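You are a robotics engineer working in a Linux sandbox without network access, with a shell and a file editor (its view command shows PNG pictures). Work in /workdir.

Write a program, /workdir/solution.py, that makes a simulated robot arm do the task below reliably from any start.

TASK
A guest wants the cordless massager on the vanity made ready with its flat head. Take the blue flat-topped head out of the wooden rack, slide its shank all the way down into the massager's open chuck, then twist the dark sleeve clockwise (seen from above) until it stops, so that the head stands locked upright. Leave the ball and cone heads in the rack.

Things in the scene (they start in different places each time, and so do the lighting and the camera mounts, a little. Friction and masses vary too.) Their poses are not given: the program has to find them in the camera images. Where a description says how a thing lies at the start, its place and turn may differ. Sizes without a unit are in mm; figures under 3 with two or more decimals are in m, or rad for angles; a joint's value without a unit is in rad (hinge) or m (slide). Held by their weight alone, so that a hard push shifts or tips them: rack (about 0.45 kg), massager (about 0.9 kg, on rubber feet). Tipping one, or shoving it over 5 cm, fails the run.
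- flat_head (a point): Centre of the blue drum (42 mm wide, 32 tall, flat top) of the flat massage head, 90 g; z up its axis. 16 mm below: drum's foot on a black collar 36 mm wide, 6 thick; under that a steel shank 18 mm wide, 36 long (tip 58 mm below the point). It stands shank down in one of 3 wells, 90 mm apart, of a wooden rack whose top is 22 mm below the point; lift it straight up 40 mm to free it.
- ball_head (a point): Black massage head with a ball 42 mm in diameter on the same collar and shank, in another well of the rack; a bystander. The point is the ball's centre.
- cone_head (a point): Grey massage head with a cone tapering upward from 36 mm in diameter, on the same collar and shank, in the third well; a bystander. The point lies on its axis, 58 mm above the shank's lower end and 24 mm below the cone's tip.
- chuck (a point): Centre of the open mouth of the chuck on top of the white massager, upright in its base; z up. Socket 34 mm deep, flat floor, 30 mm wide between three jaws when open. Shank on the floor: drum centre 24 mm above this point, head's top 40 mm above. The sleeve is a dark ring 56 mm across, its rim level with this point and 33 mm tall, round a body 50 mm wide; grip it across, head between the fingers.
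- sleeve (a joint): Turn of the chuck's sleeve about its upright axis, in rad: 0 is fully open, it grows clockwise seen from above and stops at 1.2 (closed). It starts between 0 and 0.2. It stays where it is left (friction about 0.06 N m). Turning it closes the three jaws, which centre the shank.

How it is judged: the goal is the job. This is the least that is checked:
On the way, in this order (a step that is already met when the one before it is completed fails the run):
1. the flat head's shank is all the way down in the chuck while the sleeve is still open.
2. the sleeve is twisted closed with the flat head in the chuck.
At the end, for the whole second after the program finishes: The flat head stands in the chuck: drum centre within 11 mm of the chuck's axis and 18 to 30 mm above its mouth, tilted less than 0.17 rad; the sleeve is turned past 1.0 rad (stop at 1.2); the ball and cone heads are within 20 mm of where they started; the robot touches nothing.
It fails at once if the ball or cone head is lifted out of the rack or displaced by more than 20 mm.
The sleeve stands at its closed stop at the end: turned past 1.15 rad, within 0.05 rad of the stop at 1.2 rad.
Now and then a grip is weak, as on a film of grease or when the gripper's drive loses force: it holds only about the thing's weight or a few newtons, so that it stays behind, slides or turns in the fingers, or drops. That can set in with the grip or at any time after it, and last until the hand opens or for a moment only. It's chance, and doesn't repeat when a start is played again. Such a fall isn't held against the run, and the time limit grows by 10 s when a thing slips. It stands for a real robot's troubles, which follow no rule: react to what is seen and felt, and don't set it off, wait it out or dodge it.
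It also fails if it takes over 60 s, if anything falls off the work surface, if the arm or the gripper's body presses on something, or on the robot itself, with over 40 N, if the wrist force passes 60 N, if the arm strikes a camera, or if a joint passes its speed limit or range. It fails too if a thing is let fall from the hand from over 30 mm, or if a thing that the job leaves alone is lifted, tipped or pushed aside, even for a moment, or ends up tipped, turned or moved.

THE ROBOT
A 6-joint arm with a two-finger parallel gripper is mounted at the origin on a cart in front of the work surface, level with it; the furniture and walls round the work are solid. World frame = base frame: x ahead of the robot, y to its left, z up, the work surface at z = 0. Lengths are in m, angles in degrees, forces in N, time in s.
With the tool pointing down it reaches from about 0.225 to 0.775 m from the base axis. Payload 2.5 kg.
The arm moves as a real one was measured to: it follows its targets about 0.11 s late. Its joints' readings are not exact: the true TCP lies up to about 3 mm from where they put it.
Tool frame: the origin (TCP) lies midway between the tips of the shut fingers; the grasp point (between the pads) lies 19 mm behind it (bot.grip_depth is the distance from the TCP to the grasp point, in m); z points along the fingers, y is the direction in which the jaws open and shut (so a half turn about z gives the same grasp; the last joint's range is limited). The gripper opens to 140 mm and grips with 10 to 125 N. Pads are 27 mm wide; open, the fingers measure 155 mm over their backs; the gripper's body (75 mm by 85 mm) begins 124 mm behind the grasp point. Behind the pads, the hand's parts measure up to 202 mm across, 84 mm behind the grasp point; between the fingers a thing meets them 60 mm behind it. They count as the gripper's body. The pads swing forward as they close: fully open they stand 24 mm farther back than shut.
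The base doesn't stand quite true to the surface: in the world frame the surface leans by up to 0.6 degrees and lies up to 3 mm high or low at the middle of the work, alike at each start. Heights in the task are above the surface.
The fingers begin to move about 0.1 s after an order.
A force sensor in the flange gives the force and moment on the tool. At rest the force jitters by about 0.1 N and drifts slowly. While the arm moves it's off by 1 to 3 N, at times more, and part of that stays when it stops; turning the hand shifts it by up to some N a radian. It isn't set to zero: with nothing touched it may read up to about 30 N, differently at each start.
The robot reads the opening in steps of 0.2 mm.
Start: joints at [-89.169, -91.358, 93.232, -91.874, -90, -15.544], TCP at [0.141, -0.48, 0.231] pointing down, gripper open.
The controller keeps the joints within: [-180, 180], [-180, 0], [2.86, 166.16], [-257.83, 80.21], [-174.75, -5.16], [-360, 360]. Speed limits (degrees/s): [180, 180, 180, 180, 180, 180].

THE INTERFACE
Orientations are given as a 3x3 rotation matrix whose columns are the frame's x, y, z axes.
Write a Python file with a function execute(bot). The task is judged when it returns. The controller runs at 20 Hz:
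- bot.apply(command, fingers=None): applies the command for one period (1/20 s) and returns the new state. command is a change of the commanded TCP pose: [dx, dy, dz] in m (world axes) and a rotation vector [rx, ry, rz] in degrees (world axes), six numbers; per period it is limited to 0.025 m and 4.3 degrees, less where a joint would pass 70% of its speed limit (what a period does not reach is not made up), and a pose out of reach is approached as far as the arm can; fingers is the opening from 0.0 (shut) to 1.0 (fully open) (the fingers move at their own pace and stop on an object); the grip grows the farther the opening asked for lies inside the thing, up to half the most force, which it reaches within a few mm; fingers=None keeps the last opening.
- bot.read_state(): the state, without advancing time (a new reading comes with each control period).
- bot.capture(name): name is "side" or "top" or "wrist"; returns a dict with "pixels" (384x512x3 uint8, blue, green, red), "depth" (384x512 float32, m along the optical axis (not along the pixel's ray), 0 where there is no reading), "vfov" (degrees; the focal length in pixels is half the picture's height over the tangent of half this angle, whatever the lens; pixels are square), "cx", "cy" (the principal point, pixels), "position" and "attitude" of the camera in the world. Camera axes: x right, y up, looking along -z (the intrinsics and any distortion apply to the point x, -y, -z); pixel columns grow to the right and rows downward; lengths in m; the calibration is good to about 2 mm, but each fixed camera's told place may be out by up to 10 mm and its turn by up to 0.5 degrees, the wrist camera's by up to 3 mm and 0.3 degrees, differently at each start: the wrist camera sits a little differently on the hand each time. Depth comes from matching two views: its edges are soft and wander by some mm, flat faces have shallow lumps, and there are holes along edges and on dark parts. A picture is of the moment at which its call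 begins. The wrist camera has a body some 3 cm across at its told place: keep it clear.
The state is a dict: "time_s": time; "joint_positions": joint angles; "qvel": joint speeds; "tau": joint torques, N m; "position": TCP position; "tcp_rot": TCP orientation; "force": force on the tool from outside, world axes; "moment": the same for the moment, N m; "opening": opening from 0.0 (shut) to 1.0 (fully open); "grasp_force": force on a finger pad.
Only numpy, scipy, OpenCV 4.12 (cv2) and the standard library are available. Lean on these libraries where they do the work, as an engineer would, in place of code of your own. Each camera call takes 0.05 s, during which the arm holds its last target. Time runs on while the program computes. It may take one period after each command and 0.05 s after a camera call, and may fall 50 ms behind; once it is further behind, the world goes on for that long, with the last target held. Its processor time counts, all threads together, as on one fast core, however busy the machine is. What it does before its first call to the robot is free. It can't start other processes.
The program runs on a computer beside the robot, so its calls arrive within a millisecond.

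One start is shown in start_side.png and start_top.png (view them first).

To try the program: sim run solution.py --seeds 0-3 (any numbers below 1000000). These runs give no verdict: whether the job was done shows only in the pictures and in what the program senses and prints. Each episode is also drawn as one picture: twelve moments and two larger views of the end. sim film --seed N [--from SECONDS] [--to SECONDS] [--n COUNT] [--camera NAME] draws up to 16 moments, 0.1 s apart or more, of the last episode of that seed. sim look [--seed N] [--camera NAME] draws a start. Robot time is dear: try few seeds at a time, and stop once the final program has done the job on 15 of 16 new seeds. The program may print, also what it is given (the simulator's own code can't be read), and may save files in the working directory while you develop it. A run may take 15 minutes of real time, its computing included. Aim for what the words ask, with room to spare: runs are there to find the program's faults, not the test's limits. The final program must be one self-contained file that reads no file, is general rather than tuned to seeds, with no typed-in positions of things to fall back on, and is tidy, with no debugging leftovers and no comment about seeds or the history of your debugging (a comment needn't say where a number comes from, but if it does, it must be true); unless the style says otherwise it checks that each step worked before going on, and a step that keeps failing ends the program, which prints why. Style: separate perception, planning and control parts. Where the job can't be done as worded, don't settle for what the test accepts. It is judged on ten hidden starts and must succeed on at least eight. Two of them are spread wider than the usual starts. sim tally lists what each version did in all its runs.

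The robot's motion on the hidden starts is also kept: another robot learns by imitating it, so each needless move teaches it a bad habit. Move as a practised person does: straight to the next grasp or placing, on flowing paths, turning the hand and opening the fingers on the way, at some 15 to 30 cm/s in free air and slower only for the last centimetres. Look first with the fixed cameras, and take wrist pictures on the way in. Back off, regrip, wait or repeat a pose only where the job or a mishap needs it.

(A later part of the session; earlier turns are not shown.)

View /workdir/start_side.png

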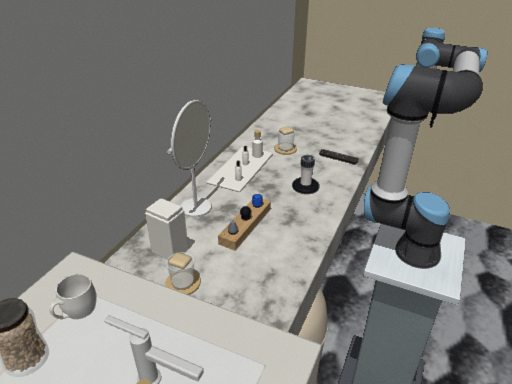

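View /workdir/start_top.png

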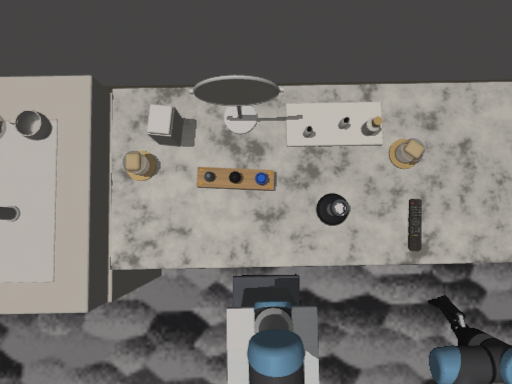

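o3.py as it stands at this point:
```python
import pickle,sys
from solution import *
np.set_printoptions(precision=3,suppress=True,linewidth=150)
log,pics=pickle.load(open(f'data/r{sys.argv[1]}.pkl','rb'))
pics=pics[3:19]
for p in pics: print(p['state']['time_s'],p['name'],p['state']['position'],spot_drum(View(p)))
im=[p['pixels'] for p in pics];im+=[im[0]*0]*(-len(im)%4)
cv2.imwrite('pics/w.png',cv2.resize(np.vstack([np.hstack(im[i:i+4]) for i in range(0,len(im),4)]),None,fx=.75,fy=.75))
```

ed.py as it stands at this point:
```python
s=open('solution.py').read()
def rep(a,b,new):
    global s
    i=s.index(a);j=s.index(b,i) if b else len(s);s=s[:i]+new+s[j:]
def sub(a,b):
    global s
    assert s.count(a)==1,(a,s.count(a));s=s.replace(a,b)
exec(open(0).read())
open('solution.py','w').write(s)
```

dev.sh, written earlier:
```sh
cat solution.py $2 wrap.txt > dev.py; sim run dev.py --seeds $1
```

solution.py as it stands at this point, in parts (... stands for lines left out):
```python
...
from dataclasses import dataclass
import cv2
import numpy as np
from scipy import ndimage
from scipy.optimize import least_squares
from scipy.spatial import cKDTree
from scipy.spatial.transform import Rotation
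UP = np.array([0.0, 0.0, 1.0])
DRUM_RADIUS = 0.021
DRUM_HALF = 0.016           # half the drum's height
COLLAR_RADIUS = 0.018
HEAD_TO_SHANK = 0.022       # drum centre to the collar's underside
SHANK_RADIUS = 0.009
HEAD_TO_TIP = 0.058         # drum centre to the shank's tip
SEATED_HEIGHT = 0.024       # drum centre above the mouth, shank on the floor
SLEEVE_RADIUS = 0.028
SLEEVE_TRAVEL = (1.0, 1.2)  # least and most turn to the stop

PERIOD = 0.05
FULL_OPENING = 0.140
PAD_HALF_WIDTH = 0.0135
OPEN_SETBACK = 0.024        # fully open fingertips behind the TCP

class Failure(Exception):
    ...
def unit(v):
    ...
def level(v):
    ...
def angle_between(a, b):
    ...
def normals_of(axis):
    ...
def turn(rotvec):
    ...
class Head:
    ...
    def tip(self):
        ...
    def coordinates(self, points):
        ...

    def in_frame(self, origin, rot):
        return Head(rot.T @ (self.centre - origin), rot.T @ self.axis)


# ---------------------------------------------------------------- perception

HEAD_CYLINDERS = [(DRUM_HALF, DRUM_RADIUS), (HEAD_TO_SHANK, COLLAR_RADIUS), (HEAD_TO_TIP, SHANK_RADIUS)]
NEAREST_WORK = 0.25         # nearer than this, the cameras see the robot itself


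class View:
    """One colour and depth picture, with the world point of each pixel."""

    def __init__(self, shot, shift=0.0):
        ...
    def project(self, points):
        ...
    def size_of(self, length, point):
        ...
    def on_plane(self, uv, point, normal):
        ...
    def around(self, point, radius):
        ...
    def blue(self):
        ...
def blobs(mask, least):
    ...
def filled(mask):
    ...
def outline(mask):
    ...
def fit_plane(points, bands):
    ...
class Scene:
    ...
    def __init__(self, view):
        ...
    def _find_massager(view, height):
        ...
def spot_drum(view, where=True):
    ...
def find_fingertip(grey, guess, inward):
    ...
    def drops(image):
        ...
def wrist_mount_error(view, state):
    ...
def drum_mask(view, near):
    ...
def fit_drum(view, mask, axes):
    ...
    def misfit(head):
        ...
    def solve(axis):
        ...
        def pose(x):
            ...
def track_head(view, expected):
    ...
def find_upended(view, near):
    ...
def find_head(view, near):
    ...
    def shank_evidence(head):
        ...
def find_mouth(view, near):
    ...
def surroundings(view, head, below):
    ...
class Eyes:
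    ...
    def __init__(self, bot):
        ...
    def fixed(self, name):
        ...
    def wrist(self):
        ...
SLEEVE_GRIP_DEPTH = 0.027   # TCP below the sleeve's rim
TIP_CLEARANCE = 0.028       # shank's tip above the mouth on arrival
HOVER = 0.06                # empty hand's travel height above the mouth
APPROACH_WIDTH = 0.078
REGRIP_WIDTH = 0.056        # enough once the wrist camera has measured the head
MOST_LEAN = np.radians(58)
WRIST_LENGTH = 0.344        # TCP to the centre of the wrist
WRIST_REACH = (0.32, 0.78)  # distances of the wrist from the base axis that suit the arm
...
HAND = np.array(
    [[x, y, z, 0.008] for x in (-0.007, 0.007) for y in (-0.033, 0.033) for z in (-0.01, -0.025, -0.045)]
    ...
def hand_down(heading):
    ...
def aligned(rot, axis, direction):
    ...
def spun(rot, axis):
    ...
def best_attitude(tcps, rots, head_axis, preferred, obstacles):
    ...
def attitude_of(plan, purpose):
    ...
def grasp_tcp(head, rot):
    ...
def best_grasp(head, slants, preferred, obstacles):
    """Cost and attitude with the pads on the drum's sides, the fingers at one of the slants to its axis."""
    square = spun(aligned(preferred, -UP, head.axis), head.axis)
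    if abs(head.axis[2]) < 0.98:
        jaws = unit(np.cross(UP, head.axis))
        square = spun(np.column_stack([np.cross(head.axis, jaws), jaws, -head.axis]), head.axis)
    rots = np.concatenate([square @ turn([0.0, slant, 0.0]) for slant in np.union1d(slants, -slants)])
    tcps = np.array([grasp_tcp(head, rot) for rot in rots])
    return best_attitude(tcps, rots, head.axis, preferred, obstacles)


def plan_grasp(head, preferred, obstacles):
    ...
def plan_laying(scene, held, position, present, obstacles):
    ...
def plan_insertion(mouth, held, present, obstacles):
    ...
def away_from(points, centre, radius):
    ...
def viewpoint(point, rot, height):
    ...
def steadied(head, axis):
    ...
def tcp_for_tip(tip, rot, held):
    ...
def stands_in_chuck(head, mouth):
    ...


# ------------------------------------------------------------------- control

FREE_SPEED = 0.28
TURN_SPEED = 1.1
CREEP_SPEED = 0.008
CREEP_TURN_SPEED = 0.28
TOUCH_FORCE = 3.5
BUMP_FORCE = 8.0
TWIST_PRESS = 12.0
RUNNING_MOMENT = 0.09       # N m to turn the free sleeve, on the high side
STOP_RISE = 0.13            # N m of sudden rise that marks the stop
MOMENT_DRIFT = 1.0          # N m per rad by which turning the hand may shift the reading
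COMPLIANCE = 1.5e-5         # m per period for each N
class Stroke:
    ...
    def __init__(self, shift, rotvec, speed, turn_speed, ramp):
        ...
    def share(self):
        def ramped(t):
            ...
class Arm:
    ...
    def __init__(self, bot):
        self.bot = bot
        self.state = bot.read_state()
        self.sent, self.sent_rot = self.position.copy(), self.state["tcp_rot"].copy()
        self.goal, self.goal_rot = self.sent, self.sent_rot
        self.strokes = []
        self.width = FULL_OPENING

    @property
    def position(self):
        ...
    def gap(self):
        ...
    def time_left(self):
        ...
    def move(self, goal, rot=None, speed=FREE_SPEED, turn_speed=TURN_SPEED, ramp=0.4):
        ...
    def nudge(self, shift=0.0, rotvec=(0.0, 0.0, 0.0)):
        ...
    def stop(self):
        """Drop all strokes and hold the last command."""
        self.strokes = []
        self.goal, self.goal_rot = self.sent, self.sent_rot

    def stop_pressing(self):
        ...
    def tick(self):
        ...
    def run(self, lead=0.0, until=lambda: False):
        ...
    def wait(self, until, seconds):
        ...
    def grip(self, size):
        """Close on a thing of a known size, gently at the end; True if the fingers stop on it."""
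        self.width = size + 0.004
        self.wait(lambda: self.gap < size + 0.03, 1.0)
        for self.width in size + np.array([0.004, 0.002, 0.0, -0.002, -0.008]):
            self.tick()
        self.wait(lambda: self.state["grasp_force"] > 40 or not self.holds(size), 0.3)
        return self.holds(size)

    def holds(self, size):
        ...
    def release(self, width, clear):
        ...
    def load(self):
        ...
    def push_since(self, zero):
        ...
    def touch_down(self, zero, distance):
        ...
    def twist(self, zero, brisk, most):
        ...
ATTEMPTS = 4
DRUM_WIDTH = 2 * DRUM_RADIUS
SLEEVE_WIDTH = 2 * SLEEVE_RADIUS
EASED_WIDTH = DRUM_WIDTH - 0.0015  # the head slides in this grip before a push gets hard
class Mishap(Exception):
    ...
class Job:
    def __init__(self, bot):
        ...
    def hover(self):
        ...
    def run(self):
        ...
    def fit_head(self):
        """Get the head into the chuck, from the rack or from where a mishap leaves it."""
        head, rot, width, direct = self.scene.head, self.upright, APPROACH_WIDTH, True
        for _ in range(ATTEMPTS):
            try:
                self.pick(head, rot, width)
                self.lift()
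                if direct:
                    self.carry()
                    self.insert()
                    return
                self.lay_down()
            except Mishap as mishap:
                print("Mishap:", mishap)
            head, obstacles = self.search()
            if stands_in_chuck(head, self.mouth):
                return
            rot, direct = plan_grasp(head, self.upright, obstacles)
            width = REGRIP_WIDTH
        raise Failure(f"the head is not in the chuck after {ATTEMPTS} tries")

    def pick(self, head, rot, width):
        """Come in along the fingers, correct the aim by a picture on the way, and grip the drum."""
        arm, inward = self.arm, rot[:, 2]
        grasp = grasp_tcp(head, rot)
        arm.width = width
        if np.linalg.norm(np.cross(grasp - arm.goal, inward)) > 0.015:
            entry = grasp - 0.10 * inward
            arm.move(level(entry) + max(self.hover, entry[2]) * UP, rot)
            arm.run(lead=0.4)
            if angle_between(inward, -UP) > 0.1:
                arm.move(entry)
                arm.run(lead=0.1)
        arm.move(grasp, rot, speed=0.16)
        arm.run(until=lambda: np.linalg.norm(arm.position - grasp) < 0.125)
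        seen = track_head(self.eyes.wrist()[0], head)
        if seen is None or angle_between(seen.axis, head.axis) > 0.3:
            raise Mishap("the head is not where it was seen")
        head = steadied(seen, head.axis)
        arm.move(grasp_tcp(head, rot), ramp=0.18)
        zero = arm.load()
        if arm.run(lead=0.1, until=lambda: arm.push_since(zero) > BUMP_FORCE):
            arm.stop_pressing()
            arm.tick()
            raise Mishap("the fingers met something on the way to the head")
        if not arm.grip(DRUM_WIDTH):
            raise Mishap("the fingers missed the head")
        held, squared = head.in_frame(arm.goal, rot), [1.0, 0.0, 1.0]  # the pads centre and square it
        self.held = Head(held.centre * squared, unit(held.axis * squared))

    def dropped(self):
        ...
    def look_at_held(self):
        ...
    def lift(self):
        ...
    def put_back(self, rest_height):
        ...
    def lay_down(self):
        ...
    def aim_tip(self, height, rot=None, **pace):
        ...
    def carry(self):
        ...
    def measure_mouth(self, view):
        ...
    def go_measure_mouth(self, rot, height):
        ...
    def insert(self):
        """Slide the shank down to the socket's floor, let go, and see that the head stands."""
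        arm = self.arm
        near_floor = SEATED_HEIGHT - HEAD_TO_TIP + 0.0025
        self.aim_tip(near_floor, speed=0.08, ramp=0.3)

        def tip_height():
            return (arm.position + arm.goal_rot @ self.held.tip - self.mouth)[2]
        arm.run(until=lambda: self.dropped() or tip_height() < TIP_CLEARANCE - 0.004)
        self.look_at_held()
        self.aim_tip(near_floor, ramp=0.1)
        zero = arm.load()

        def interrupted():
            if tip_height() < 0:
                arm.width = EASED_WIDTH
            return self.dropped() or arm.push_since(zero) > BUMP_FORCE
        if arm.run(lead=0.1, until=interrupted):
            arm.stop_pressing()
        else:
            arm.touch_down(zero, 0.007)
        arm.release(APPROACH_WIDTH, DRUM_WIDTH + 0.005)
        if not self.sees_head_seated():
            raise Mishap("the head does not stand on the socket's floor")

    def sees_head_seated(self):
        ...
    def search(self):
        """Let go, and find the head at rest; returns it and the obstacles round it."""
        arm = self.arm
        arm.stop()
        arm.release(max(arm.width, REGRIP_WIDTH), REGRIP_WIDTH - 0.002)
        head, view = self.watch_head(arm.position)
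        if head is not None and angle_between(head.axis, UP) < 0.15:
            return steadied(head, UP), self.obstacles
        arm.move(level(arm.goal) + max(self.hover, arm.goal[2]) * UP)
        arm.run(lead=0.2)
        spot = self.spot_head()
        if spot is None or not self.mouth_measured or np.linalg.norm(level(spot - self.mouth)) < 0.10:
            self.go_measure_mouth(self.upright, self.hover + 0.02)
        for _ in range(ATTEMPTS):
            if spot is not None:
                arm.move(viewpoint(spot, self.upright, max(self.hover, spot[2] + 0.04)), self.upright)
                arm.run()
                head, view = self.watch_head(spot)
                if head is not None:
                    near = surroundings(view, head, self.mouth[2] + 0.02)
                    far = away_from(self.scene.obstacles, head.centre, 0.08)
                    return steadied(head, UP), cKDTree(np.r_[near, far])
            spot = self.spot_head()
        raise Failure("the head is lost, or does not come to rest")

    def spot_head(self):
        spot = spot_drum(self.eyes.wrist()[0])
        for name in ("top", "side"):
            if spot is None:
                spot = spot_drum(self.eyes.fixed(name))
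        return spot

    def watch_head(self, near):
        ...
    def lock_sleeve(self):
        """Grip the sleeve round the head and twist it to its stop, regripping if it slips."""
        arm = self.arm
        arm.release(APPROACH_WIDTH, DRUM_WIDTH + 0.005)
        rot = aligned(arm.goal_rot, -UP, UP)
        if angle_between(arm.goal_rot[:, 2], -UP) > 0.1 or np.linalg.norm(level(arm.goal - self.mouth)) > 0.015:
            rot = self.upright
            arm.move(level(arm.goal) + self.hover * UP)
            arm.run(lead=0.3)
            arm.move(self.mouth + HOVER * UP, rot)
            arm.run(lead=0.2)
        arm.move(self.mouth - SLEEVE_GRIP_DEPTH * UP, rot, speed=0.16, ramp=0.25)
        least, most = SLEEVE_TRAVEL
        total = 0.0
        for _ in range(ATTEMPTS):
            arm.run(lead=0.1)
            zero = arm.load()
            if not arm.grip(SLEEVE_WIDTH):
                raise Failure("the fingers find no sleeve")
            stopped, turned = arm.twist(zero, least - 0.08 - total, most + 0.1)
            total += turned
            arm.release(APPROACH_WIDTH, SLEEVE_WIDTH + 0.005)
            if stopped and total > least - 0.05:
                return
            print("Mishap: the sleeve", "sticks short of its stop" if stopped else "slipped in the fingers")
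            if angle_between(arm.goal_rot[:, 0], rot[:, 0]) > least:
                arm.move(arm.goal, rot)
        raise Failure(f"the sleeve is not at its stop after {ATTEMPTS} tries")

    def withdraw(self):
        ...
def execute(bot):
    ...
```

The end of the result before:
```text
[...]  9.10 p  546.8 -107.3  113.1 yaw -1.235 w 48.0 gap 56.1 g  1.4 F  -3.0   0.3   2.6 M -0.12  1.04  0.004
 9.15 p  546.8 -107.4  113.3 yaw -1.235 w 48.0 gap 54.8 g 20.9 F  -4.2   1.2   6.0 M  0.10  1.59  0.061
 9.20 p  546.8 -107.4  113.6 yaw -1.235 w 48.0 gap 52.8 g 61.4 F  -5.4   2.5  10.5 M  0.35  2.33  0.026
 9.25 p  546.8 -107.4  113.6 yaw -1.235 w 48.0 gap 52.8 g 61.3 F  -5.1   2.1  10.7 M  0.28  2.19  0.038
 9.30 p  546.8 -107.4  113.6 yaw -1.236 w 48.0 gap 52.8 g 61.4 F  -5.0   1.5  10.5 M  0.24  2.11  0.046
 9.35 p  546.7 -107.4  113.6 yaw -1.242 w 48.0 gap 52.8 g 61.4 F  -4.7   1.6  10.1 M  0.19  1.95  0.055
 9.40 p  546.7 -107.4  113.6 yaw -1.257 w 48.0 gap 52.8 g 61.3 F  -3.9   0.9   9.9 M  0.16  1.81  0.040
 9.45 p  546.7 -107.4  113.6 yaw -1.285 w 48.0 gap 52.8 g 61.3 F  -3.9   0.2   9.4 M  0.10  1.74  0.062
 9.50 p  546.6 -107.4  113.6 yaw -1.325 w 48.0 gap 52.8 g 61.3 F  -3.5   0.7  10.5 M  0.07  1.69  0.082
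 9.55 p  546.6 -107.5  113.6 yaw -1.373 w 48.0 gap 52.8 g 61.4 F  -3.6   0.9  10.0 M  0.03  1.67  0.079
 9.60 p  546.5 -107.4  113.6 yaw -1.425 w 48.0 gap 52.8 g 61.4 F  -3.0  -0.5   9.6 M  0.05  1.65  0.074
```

```bash
cd /workdir; cat > o5.py <<'E'
import pickle
from solution import *
np.set_printoptions(precision=3,suppress=True,linewidth=150)
T={4740558:1.212,4570415:1.1,4708696:1.142,4549285:1.198,4495335:1.072,4643521:1.044,4435599:1.17,4757486:1.128,4380890:1.1,4471903:1.1,4685007:1.044,4751945:1.03,4710405:1.156,4691797:1.198,4456303:1.1,4813815:1.1}
for k,t in T.items():
  log,pics=pickle.load(open(f'data/r{k}.pkl','rb'));s=Scene(View(pics[1]));e=wrist_mount_error(View(pics[0]),pics[0]['state']);v=View(pics[4]);m=find_mouth(v,s.mouth)
  P=v.points-m;r=np.hypot(P[...,0],P[...,1]);a=np.arctan2(P[...,1],P[...,0])
  j=np.angle(np.exp(3j*a[(r<.017)&(P[...,2]>-.012)&(P[...,2]<0)]).sum())/3
  g=cv2.GaussianBlur(v.pixels.mean(2),(0,0),2)*((r>.0225)&(r<.0255)&(abs(P[...,2])<.004));d=a.ravel()[g.argmax()]
  a0=(j-d)%(2*np.pi/3);print(k,e*1e3,(m-s.mouth)*1e3,'start %.2f turned %.2f sum %.2f'%(a0,t,a0+t),len(pics))
log,pics=pickle.load(open(f'data/r4749222.pkl','rb'));v=View(pics[-1]);h=find_head(v,spot_drum(v));near=surroundings(v,h,.16)
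rot=hand_down(-h.axis);c=grasp_tcp(h,rot)+HAND[:,:3]@rot.T;d,i=cKDTree(near).query(c);print(h,np.c_[HAND,d-HAND[:,3],(near[i]-h.centre)@rot][:12])
E
python3 o5.py
```

```text
4740558 [ 0.638 -0.364  0.187] [4.467 1.932 8.515] start 1.07 turned 1.21 sum 2.28 8
4570415 [ 0.76  -0.295  3.967] [2.591 6.264 9.02 ] start 1.18 turned 1.10 sum 2.28 8
4708696 [-2.649  2.594  0.186] [ 13.543 -13.711   6.863] start 1.13 turned 1.14 sum 2.27 8
4549285 [0.96  2.163 1.162] [10.536  4.692  6.364] start 1.07 turned 1.20 sum 2.27 8
4495335 [2.135 0.858 2.035] [15.796 -2.017  6.601] start 1.07 turned 1.07 sum 2.14 8
4643521 [-0.576 -2.019  0.307] [-7.366  2.062  6.69 ] start 1.22 turned 1.04 sum 2.26 8
4435599 [-2.076  1.224  0.179] [  2.294 -12.065   2.013] start 1.08 turned 1.17 sum 2.25 8
4757486 [ 1.196 -0.096  2.701] [5.846 3.537 9.757] start 1.06 turned 1.13 sum 2.19 8
4380890 [0.854 0.239 0.209] [10.217  5.483  6.124] start 1.12 turned 1.10 sum 2.22 8
4471903 [-1.791 -2.506  1.676] [-10.994  -4.295   6.936] start 1.14 turned 1.10 sum 2.24 8
4685007 [-0.348  0.549  2.341] [  0.03  -14.906   2.361] start 1.06 turned 1.04 sum 2.10 8
4751945 [-3.155  0.186  1.003] [ 2.17  -3.138  6.43 ] start 1.17 turned 1.03 sum 2.20 8
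4710405 [1.403 0.945 1.511] [ 6.339 10.278  6.597] start 1.12 turned 1.16 sum 2.27 8
4691797 [ 1.293 -0.314 -0.974] [3.902 3.097 4.781] start 1.12 turned 1.20 sum 2.32 8
4456303 [-0.984 -0.94  -0.246] [6.471 3.745 6.724] start 1.19 turned 1.10 sum 2.29 8
4813815 [ 0.11   0.74  -0.467] [-5.317 -0.471  5.836] start 1.18 turned 1.10 sum 2.28 8
Head(centre=array([0.481, 0.021, 0.02 ]), axis=array([-0.503,  0.864,  0.013])) [[-0.007 -0.033 -0.01   0.008 -0.002 -0.001 -0.034 -0.008]
 [-0.007 -0.033 -0.025  0.008 -0.006 -0.002 -0.033 -0.016]
 [-0.007 -0.033 -0.045  0.008  0.009 -0.006 -0.035 -0.021]
 [-0.007  0.033 -0.01   0.008  0.014 -0.005  0.032  0.019]
 [-0.007  0.033 -0.025  0.008  0.028 -0.005  0.032  0.019]
 [-0.007  0.033 -0.045  0.008  0.048 -0.005  0.032  0.019]
 [ 0.007 -0.033 -0.01   0.008  0.     0.007 -0.039 -0.002]
 [ 0.007 -0.033 -0.025  0.008  0.002  0.007 -0.041 -0.02 ]
 [ 0.007 -0.033 -0.045  0.008  0.012  0.007 -0.041 -0.02 ]
 [ 0.007  0.033 -0.01   0.008  0.014  0.014  0.031  0.02 ]
 [ 0.007  0.033 -0.025  0.008  0.028  0.013  0.024  0.018]
 [ 0.007  0.033 -0.045  0.008  0.048  0.01   0.023  0.018]]
```

```bash
cd /workdir; cat > f_chk.txt <<'E'

_wd=Job.withdraw
def _wd2(s):
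    _wd(s);s.arm.move(viewpoint(s.mouth,s.upright,s.hover+.01)+.015*s.upright[:,1]-.007*s.upright[:,0],s.upright);s.arm.run();s.arm.wait(lambda:False,.4);s.eyes.wrist()
Job.withdraw=_wd2
E
sh dev.sh 23,26,32 f_chk.txt | grep twist; cat > o6.py <<'E'
import pickle
from solution import *
rows=[]
for k in (4570415,4495335,4685007):
  log,pics=pickle.load(open(f'data/r{k}.pkl','rb'));s=Scene(View(pics[1]));m=find_mouth(View(pics[4]),s.mouth);col=[];D=[]
  g=np.linspace(-.032,.032,400);X,Y=np.meshgrid(g,-g);r=np.hypot(X,Y)
  for i in(4,-1):
    v=View(pics[i]);uv=np.float32(v.project(m+np.dstack([X,Y,0*X])));im=cv2.remap(v.pixels,uv[...,0],uv[...,1],cv2.INTER_CUBIC)
    b=cv2.GaussianBlur(im.mean(2),(0,0),10)*((r>.0225)&(r<.0255));D.append(np.arctan2(Y,X).ravel()[b.argmax()])
    col.append(np.uint8((im/im.max())**.6*255))
  print(k,np.degrees(D),(D[0]-D[1])%(2*np.pi));rows.append(np.vstack(col))
cv2.imwrite('pics/w.png',np.hstack(rows))
E
python3 o6.py
```

View /workdir/pics/w.png

```text
       twist True 1.1 Mz med 0.048 max-before 0.527 last [-0.18 -0.19 -0.2   0.04  0.01] Fxy max 29.5
       twist True 1.072 Mz med -0.187 max-before -0.095 last [-0.26 -0.26 -0.26  0.11  0.09] Fxy max 6.3
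       twist True 1.044 Mz med 0.246 max-before 0.288 last [0.18 0.18 0.18 0.49 0.49] Fxy max 5.5
4570415 [144.90002018  80.98929045] 1.11545266114023
Traceback (most recent call last):
  File "/workdir/o6.py", line 8, in <module>
    v=View(pics[i]);uv=np.float32(v.project(m+np.dstack([X,Y,0*X])));im=cv2.remap(v.pixels,uv[...,0],uv[...,1],cv2.INTER_CUBIC)
                                            ~^~~~~~~~~~~~~~~~~~~~~
TypeError: unsupported operand type(s) for +: 'NoneType' and 'float'
```

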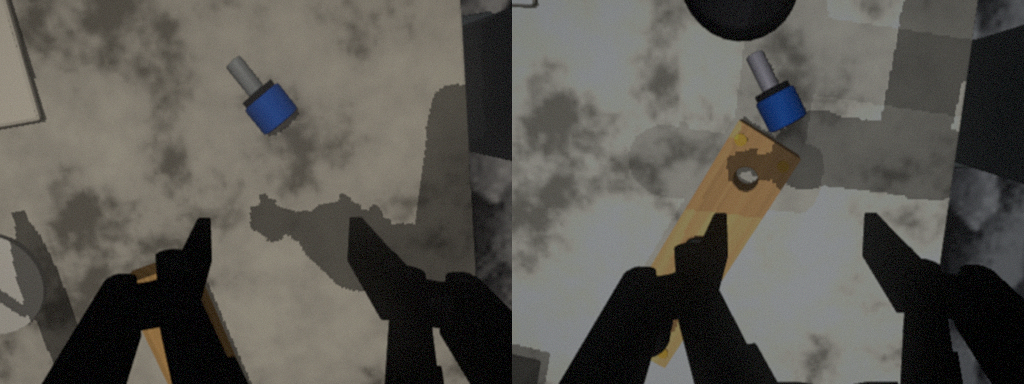

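```bash
cd /workdir; python3 o3.py 4495335; sed -i 's/m=find_mouth(View(pics\[4\]),s.mouth)/j=[j for j in range(4,len(pics)) if find_mouth(View(pics[j]),s.mouth) is not None][0];m=find_mouth(View(pics[j]),s.mouth)/; s/in(4,-1)/in(j,-1)/' o6.py; python3 o6.py
```

View /workdir/pics/w.png

```text
4.9 wrist [0.513 0.167 0.056] [0.518 0.157 0.088]
5.65 wrist [0.519 0.139 0.178] [0.514 0.167 0.082]
6.35 wrist [0.519 0.138 0.191] [0.515 0.164 0.081]
7.7 wrist [ 0.557 -0.103  0.213] None
9.4 wrist [0.501 0.229 0.198] [0.514 0.168 0.081]
9.6 wrist [0.501 0.23  0.198] [0.514 0.167 0.081]
10.6 wrist [0.514 0.166 0.167] [0.515 0.164 0.081]
12.05 wrist [0.513 0.165 0.056] [0.518 0.155 0.088]
13.55 wrist [ 0.569 -0.094  0.209] [ 0.573 -0.104  0.241]
14.2 wrist [ 0.586 -0.179  0.204] [ 0.588 -0.18   0.233]
15.15 wrist [ 0.587 -0.179  0.154] [ 0.592 -0.189  0.179]
18.55 wrist [ 0.586 -0.178  0.206] [ 0.586 -0.181  0.181]
20.45 wrist [ 0.556 -0.105  0.208] [ 0.589 -0.178  0.18 ]
4570415 [144.90002018  80.98929045] 1.11545266114023
4495335 [-163.13606059  132.31203103] 1.1266433395961144
4685007 [-175.65913994  114.28792091] 1.2226544389796743
```

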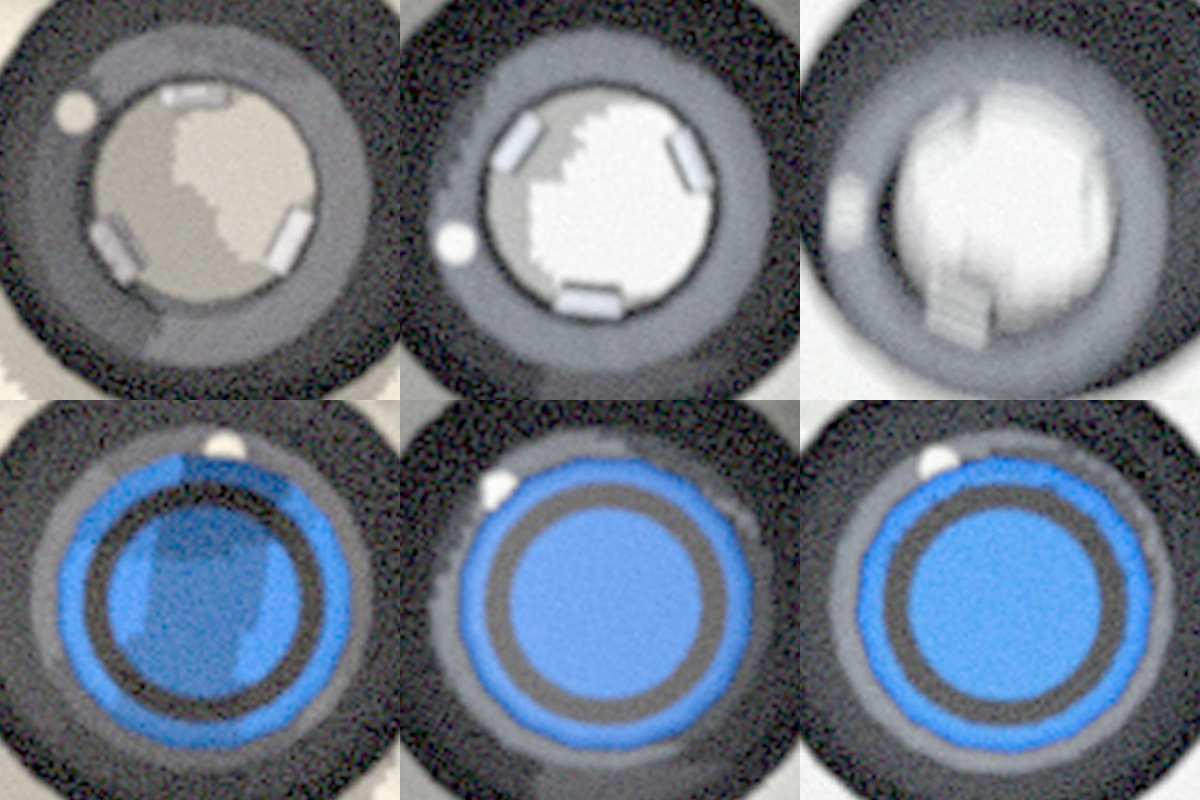

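```bash
cd /workdir; python3 ed.py <<'E'
sub("SLEEVE_TRAVEL = (1.0, 1.2)  # least and most turn to the stop","SLEEVE_TRAVEL = (0.82, 1.2)  # least and most turn to the stop; closing on the sleeve may turn it a little")
sub("least - 0.08 - total","least - total")
sub("total > least - 0.05","total > least")
sub("CREEP_TURN_SPEED = 0.28","CREEP_TURN_SPEED = 0.3")
rep("        head, view = self.watch_head(arm.position)","        for _ in range(ATTEMPTS):\n            if spot is not None",'''        spot = self.spot_head()
        head, view = self.watch_head(arm.position if spot is None else spot)
        if head is not None and angle_between(head.axis, UP) < 0.15:
            return steadied(head, UP), self.obstacles
        arm.move(level(arm.goal) + max(self.hover, arm.goal[2]) * UP)
        arm.run(lead=0.2)
        # A slanted grip hides the chuck from the camera, and a fall may have shifted the massager.
        fallen = spot is None or spot[2] < self.scene.head.centre[2]
        if fallen and (spot is None or not self.mouth_measured or np.linalg.norm(level(spot - self.mouth)) < 0.10):
            self.go_measure_mouth(self.upright, self.hover + 0.02)
''')
sub('''        head, view = self.watch_head(arm.position if''','''        head, _ = self.watch_head(arm.position if''')
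sub('''    square = spun(aligned(preferred, -UP, head.axis), head.axis)
    if abs(head.axis[2]) < 0.98:
''','''    if abs(head.axis[2]) > 0.98:
        square = spun(aligned(preferred, -UP, head.axis), head.axis)
    else:
''')
sub('''        for self.width in size + np.array([0.004, 0.002, 0.0, -0.002, -0.008]):
''','''        for slack in (0.004, 0.002, 0.0, -0.002, -0.008):
            self.width = size + slack
''')
sub("HEAD_CYLINDERS = [","# The head as nested cylinders: how far each reaches below the drum's centre, and its radius.\nHEAD_CYLINDERS = [")
sub('''            arm.stop_pressing()
            arm.tick()
            raise Mishap("the fingers met''','''            arm.stop_pressing()
            raise Mishap("the fingers met''')
sub('''        self.strokes = []
        self.goal, self.goal_rot = self.sent, self.sent_rot

    def stop_p''','''        if self.strokes:
            self.strokes = []
            self.goal, self.goal_rot = self.sent, self.sent_rot

    def stop_p''')
E
sed -n '/^# -* task/,$p' solution.py; python3 -m pyflakes solution.py; wc solution.py; sh dev.sh 8 f_early.txt | grep -v held;  sh dev.sh 3 f_drop.txt | grep -v held; sh dev.sh 15 f_stay.txt
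```

```text
# ---------------------------------------------------------------------- task

ATTEMPTS = 4
DRUM_WIDTH = 2 * DRUM_RADIUS
SLEEVE_WIDTH = 2 * SLEEVE_RADIUS
EASED_WIDTH = DRUM_WIDTH - 0.0015  # the head slides in this grip before a push gets hard


class Mishap(Exception):
    """A step did not work, but may on another try."""


class Job:
    def __init__(self, bot):
        self.eyes = Eyes(bot)
        self.scene = Scene(self.eyes.fixed("top"))
        self.arm = Arm(bot)
        self.mouth = self.scene.mouth
        self.mouth_measured = False  # by the wrist camera
        self.obstacles = cKDTree(self.scene.obstacles)
        self.round_chuck = cKDTree(away_from(self.scene.obstacles, self.mouth, 0.06))
        camera_leading = hand_down(self.mouth - self.scene.head.centre)
        self.upright, _ = plan_grasp(self.scene.head, camera_leading, self.obstacles)
        self.held = None  # the head's pose in the tool frame

    @property
    def hover(self):
        return self.mouth[2] + HOVER

    def run(self):
        self.fit_head()
        self.lock_sleeve()
        self.withdraw()

    def fit_head(self):
        """Get the head into the chuck, from the rack or from where a mishap leaves it."""
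        head, rot, width, direct = self.scene.head, self.upright, APPROACH_WIDTH, True
        for _ in range(ATTEMPTS):
            try:
                self.pick(head, rot, width)
                self.lift()
                if direct:
                    self.carry()
                    self.insert()
                    return
                self.lay_down()
            except Mishap as mishap:
                print("Mishap:", mishap)
            head, obstacles = self.search()
            if stands_in_chuck(head, self.mouth):
                return
            rot, direct = plan_grasp(head, self.upright, obstacles)
            width = REGRIP_WIDTH
        raise Failure(f"the head is not in the chuck after {ATTEMPTS} tries")

    def pick(self, head, rot, width):
        """Come in along the fingers, correct the aim by a picture on the way, and grip the drum."""
        arm, inward = self.arm, rot[:, 2]
        grasp = grasp_tcp(head, rot)
        arm.width = width
        if np.linalg.norm(np.cross(grasp - arm.goal, inward)) > 0.015:
            entry = grasp - 0.10 * inward
            arm.move(level(entry) + max(self.hover, entry[2]) * UP, rot)
            arm.run(lead=0.4)
            if angle_between(inward, -UP) > 0.1:
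                arm.move(entry)
                arm.run(lead=0.1)
        arm.move(grasp, rot, speed=0.16)
        arm.run(until=lambda: np.linalg.norm(arm.position - grasp) < 0.125)
        seen = track_head(self.eyes.wrist()[0], head)
        if seen is None or angle_between(seen.axis, head.axis) > 0.3:
            raise Mishap("the head is not where it was seen")
        head = steadied(seen, head.axis)
        arm.move(grasp_tcp(head, rot), ramp=0.18)
        zero = arm.load()
        if arm.run(lead=0.1, until=lambda: arm.push_since(zero) > BUMP_FORCE):
            arm.stop_pressing()
            raise Mishap("the fingers met something on the way to the head")
        if not arm.grip(DRUM_WIDTH):
            raise Mishap("the fingers missed the head")
        held, squared = head.in_frame(arm.goal, rot), [1.0, 0.0, 1.0]  # the pads centre and square it
        self.held = Head(held.centre * squared, unit(held.axis * squared))

    def dropped(self):
        return not self.arm.holds(DRUM_WIDTH)

    def look_at_held(self):
        """Measure the head's pose in the hand afresh; returns the view."""
        if self.dropped():
            raise Mishap("the head slipped out of the fingers")
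        view, position, rot = self.eyes.wrist()
        seen = track_head(view, Head(position + rot @ self.held.centre, rot @ self.held.axis))
        if seen is not None:
            self.held = steadied(seen.in_frame(position, rot), self.held.axis)
        if self.held.centre[2] > DRUM_RADIUS:
            raise Mishap("the head is seen to have left the fingers")
        return view

    def lift(self):
        """Draw the head straight up; if it is seen to slide, set it down again."""
        arm, start, gripped = self.arm, self.arm.goal, self.held
        top = self.mouth[2] + TIP_CLEARANCE - gripped.tip @ gripped.axis
        arm.move(level(start) + top * UP, speed=0.22)
        arm.run(until=lambda: arm.position[2] > start[2] + 0.008)
        self.look_at_held()
        if np.linalg.norm(self.held.centre - gripped.centre) > 0.004:
            self.put_back((start + arm.goal_rot @ gripped.centre)[2])
            raise Mishap("the head slides in the fingers")
        overlap = np.linalg.norm(level(self.mouth - start)) - 0.07
        arm.run(until=lambda: self.dropped() or arm.sent[2] > max(start[2] + 0.06, top - overlap))

    def put_back(self, rest_height):
        """Stop lifting, and lower the head to just above where it rested."""
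        arm = self.arm
        arm.stop()
        arm.wait(lambda: self.dropped() or arm.goal[2] - arm.position[2] < 0.001, 0.4)
        self.look_at_held()
        excess = (arm.goal + arm.goal_rot @ self.held.centre)[2] - rest_height - 0.005
        if excess > 0:
            arm.width, zero = EASED_WIDTH, arm.load()
            arm.move(arm.goal - excess * UP, speed=0.04, ramp=0.2)
            arm.run(until=lambda: arm.push_since(zero) > BUMP_FORCE)

    def lay_down(self):
        """Lay an awkwardly held head where it can be gripped better."""
        arm = self.arm
        arm.run()
        tcp, rot = plan_laying(self.scene, self.held, arm.goal, arm.goal_rot, self.obstacles)
        arm.move(level(tcp) + arm.goal[2] * UP, rot)
        arm.run(lead=0.3)
        arm.move(tcp + 0.010 * UP, speed=0.16)
        arm.run(lead=0.1)
        arm.width = EASED_WIDTH
        arm.touch_down(arm.load(), 0.018)

    def aim_tip(self, height, rot=None, **pace):
        """Send the shank's tip, upright, to a height above the mouth."""
        rot = aligned(self.arm.goal_rot if rot is None else rot, self.held.axis, UP)
        self.arm.move(tcp_for_tip(self.mouth + height * UP, rot, self.held), rot, **pace)

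    def carry(self):
        """Bring the head over the chuck, measuring both in one picture on the way."""
        arm = self.arm
        self.aim_tip(TIP_CLEARANCE, plan_insertion(self.mouth, self.held, arm.goal_rot, self.round_chuck))
        arm.run(until=lambda: self.dropped() or np.linalg.norm(level(arm.position - self.mouth)) < 0.09)
        view = self.look_at_held()
        if not self.mouth_measured:
            self.measure_mouth(view)
        if not self.mouth_measured:
            self.go_measure_mouth(arm.goal_rot, arm.goal[2])
        self.aim_tip(TIP_CLEARANCE, ramp=0.2)
        arm.run(lead=0.15, until=self.dropped)

    def measure_mouth(self, view):
        mouth = find_mouth(view, self.mouth)
        if mouth is not None:
            self.mouth, self.mouth_measured = mouth, True
        return mouth is not None

    def go_measure_mouth(self, rot, height):
        """Put the camera straight over the chuck to measure it."""
        self.arm.move(viewpoint(self.mouth, rot, height), rot)
        self.arm.run()
        if not any(self.measure_mouth(self.eyes.wrist()[0]) for _ in range(ATTEMPTS)) and not self.mouth_measured:
            raise Failure("the wrist camera cannot make out the chuck")

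    def insert(self):
        """Slide the shank down to the socket's floor, let go, and see that the head stands."""
        arm = self.arm
        near_floor = SEATED_HEIGHT - HEAD_TO_TIP + 0.0025
        self.aim_tip(near_floor, speed=0.08, ramp=0.3)

        def tip_height():
            return (arm.position + arm.goal_rot @ self.held.tip - self.mouth)[2]
        arm.run(until=lambda: self.dropped() or tip_height() < TIP_CLEARANCE - 0.004)
        self.look_at_held()
        self.aim_tip(near_floor, ramp=0.1)
        zero = arm.load()

        def interrupted():
            if tip_height() < 0:
                arm.width = EASED_WIDTH
            return self.dropped() or arm.push_since(zero) > BUMP_FORCE
        if arm.run(lead=0.1, until=interrupted):
            arm.stop_pressing()
        else:
            arm.touch_down(zero, 0.007)
        arm.release(APPROACH_WIDTH, DRUM_WIDTH + 0.005)
        if not self.sees_head_seated():
            raise Mishap("the head does not stand on the socket's floor")

    def sees_head_seated(self):
        for _ in range(3):
            head = track_head(self.eyes.wrist()[0], Head(self.mouth + SEATED_HEIGHT * UP, UP))
            if head is not None and stands_in_chuck(head, self.mouth):
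                return True
        return False

    def search(self):
        """Let go, and find the head at rest; returns it and the obstacles round it."""
        arm = self.arm
        arm.stop()
        arm.release(max(arm.width, REGRIP_WIDTH), REGRIP_WIDTH - 0.002)
        spot = self.spot_head()
        head, _ = self.watch_head(arm.position if spot is None else spot)
        if head is not None and angle_between(head.axis, UP) < 0.15:
            return steadied(head, UP), self.obstacles
        arm.move(level(arm.goal) + max(self.hover, arm.goal[2]) * UP)
        arm.run(lead=0.2)
        # A slanted grip hides the chuck from the camera, and a fall may have shifted the massager.
        fallen = spot is None or spot[2] < self.scene.head.centre[2]
        if fallen and (spot is None or not self.mouth_measured or np.linalg.norm(level(spot - self.mouth)) < 0.10):
            self.go_measure_mouth(self.upright, self.hover + 0.02)
        for _ in range(ATTEMPTS):
            if spot is not None:
                arm.move(viewpoint(spot, self.upright, max(self.hover, spot[2] + 0.04)), self.upright)
                arm.run()
                head, view = self.watch_head(spot)
                if head is not None:
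                    near = surroundings(view, head, self.mouth[2] + 0.02)
                    far = away_from(self.scene.obstacles, head.centre, 0.08)
                    return steadied(head, UP), cKDTree(np.r_[near, far])
            spot = self.spot_head()
        raise Failure("the head is lost, or does not come to rest")

    def spot_head(self):
        spot = spot_drum(self.eyes.wrist()[0])
        for name in ("top", "side"):
            if spot is None:
                spot = spot_drum(self.eyes.fixed(name))
        return spot

    def watch_head(self, near):
        """The head's pose once two pictures agree, or None; and the last view."""
        before = None
        for _ in range(16):
            view = self.eyes.wrist()[0]
            head = find_head(view, near)
            if head is None:
                break
            if before is not None and np.linalg.norm(head.centre - before.centre) < 0.001:
                return head, view
            before, near = head, head.centre
            self.arm.wait(lambda: False, 0.15)
        return None, view

    def lock_sleeve(self):
        """Grip the sleeve round the head and twist it to its stop, regripping if it slips."""
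        arm = self.arm
        arm.release(APPROACH_WIDTH, DRUM_WIDTH + 0.005)
        rot = aligned(arm.goal_rot, -UP, UP)
        if angle_between(arm.goal_rot[:, 2], -UP) > 0.1 or np.linalg.norm(level(arm.goal - self.mouth)) > 0.015:
            rot = self.upright
            arm.move(level(arm.goal) + self.hover * UP)
            arm.run(lead=0.3)
            arm.move(self.mouth + HOVER * UP, rot)
            arm.run(lead=0.2)
        arm.move(self.mouth - SLEEVE_GRIP_DEPTH * UP, rot, speed=0.16, ramp=0.25)
        least, most = SLEEVE_TRAVEL
        total = 0.0
        for _ in range(ATTEMPTS):
            arm.run(lead=0.1)
            zero = arm.load()
            if not arm.grip(SLEEVE_WIDTH):
                raise Failure("the fingers find no sleeve")
            stopped, turned = arm.twist(zero, least - total, most + 0.1)
            total += turned
            arm.release(APPROACH_WIDTH, SLEEVE_WIDTH + 0.005)
            if stopped and total > least:
                return
            print("Mishap: the sleeve", "sticks short of its stop" if stopped else "slipped in the fingers")
            if angle_between(arm.goal_rot[:, 0], rot[:, 0]) > least:
                arm.move(arm.goal, rot)
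        raise Failure(f"the sleeve is not at its stop after {ATTEMPTS} tries")

    def withdraw(self):
        arm = self.arm
        arm.move(level(arm.goal) + (self.hover + 0.01) * UP)
        arm.run()
        if not self.sees_head_seated():
            raise Failure("the sleeve is closed, but the head is not seen upright in the chuck")


def execute(bot):
    try:
        Job(bot).run()
        print("Done: the flat head stands locked in the chuck.")
    except Failure as failure:
        print("Stopped:", failure)
  971  4972 42470 solution.py
seed 8: ran (17.45 s)
  peaks (forces smoothed over 0.04 s; joint_speed as a share of its limit): {'wrist_N': 11.68, 'joint_speed': 0.35}
  printed:
    Mishap: the head slipped out of the fingers
       seat [-12.2 423.7 -69.7] 0.0
       seat [ 0.1 -0.1 25.1] 0.022
       twist True 1.193 Mz med 0.262 max-before 0.285 last [0.28 0.29 0.27 0.6  0.54] Fxy max 11.6
       seat [ 0.3  0.  24.8] 0.023
    Done: the flat head stands locked in the chuck.
    log 4494862 t 16.15
seed 8 drawn, picture: /workdir/pics/film_68_8.png
1 run
seed 3: ran (36.3 s)
  peaks (forces smoothed over 0.04 s; joint_speed as a share of its limit): {'wrist_N': 14.02, 'joint_speed': 0.38}
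  printed:
    Mishap: the head slipped out of the fingers
       seat [ -63.7  204.  -122.4] 3.142
       seat [ -85.5  182.6 -117.6] 1.541
       seat [-0.9 -2.3 23.5] 0.013
       twist True 1.028 Mz med 0.159 max-before 0.172 last [0.15 0.15 0.15 0.43 0.43] Fxy max 7.4
       seat [-0.5 -0.8 24.5] 0.023
    Done: the flat head stands locked in the chuck.
    log 4766015 t 35.0
seed 3 drawn, picture: /workdir/pics/film_69_3.png
1 run
seed 15: ran (17.1 s)
  peaks (forces smoothed over 0.04 s; joint_speed as a share of its limit): {'wrist_N': 12.7, 'joint_speed': 0.35}
  printed:
       held [-0.2  0.  -7.6] [ 0.  0. -1.]
       held [0.  0.5 6.6] [ 0.  0. -1.]
    Mishap: the head slides in the fingers
       seat [-29.1 332.7 -67.7] 0.0
       seat [ 0.1 -0.1 25.1] 0.008
       twist False 0.572 Mz med -0.108 max-before -0.051 last [-0.05 -0.15 -0.14 -0.14 -0.14] Fxy max 9.6
    Mishap: the sleeve slipped in the fingers
       twist True 0.756 Mz med 0.097 max-before 0.154 last [0.15 0.15 0.15 0.36 0.47] Fxy max 6.9
       seat [-0.2 -0.5 25. ] 0.028
    Done: the flat head stands locked in the chuck.
    log 4563222 t 15.8
seed 15 drawn, picture: /workdir/pics/film_70_15.png
1 run
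```

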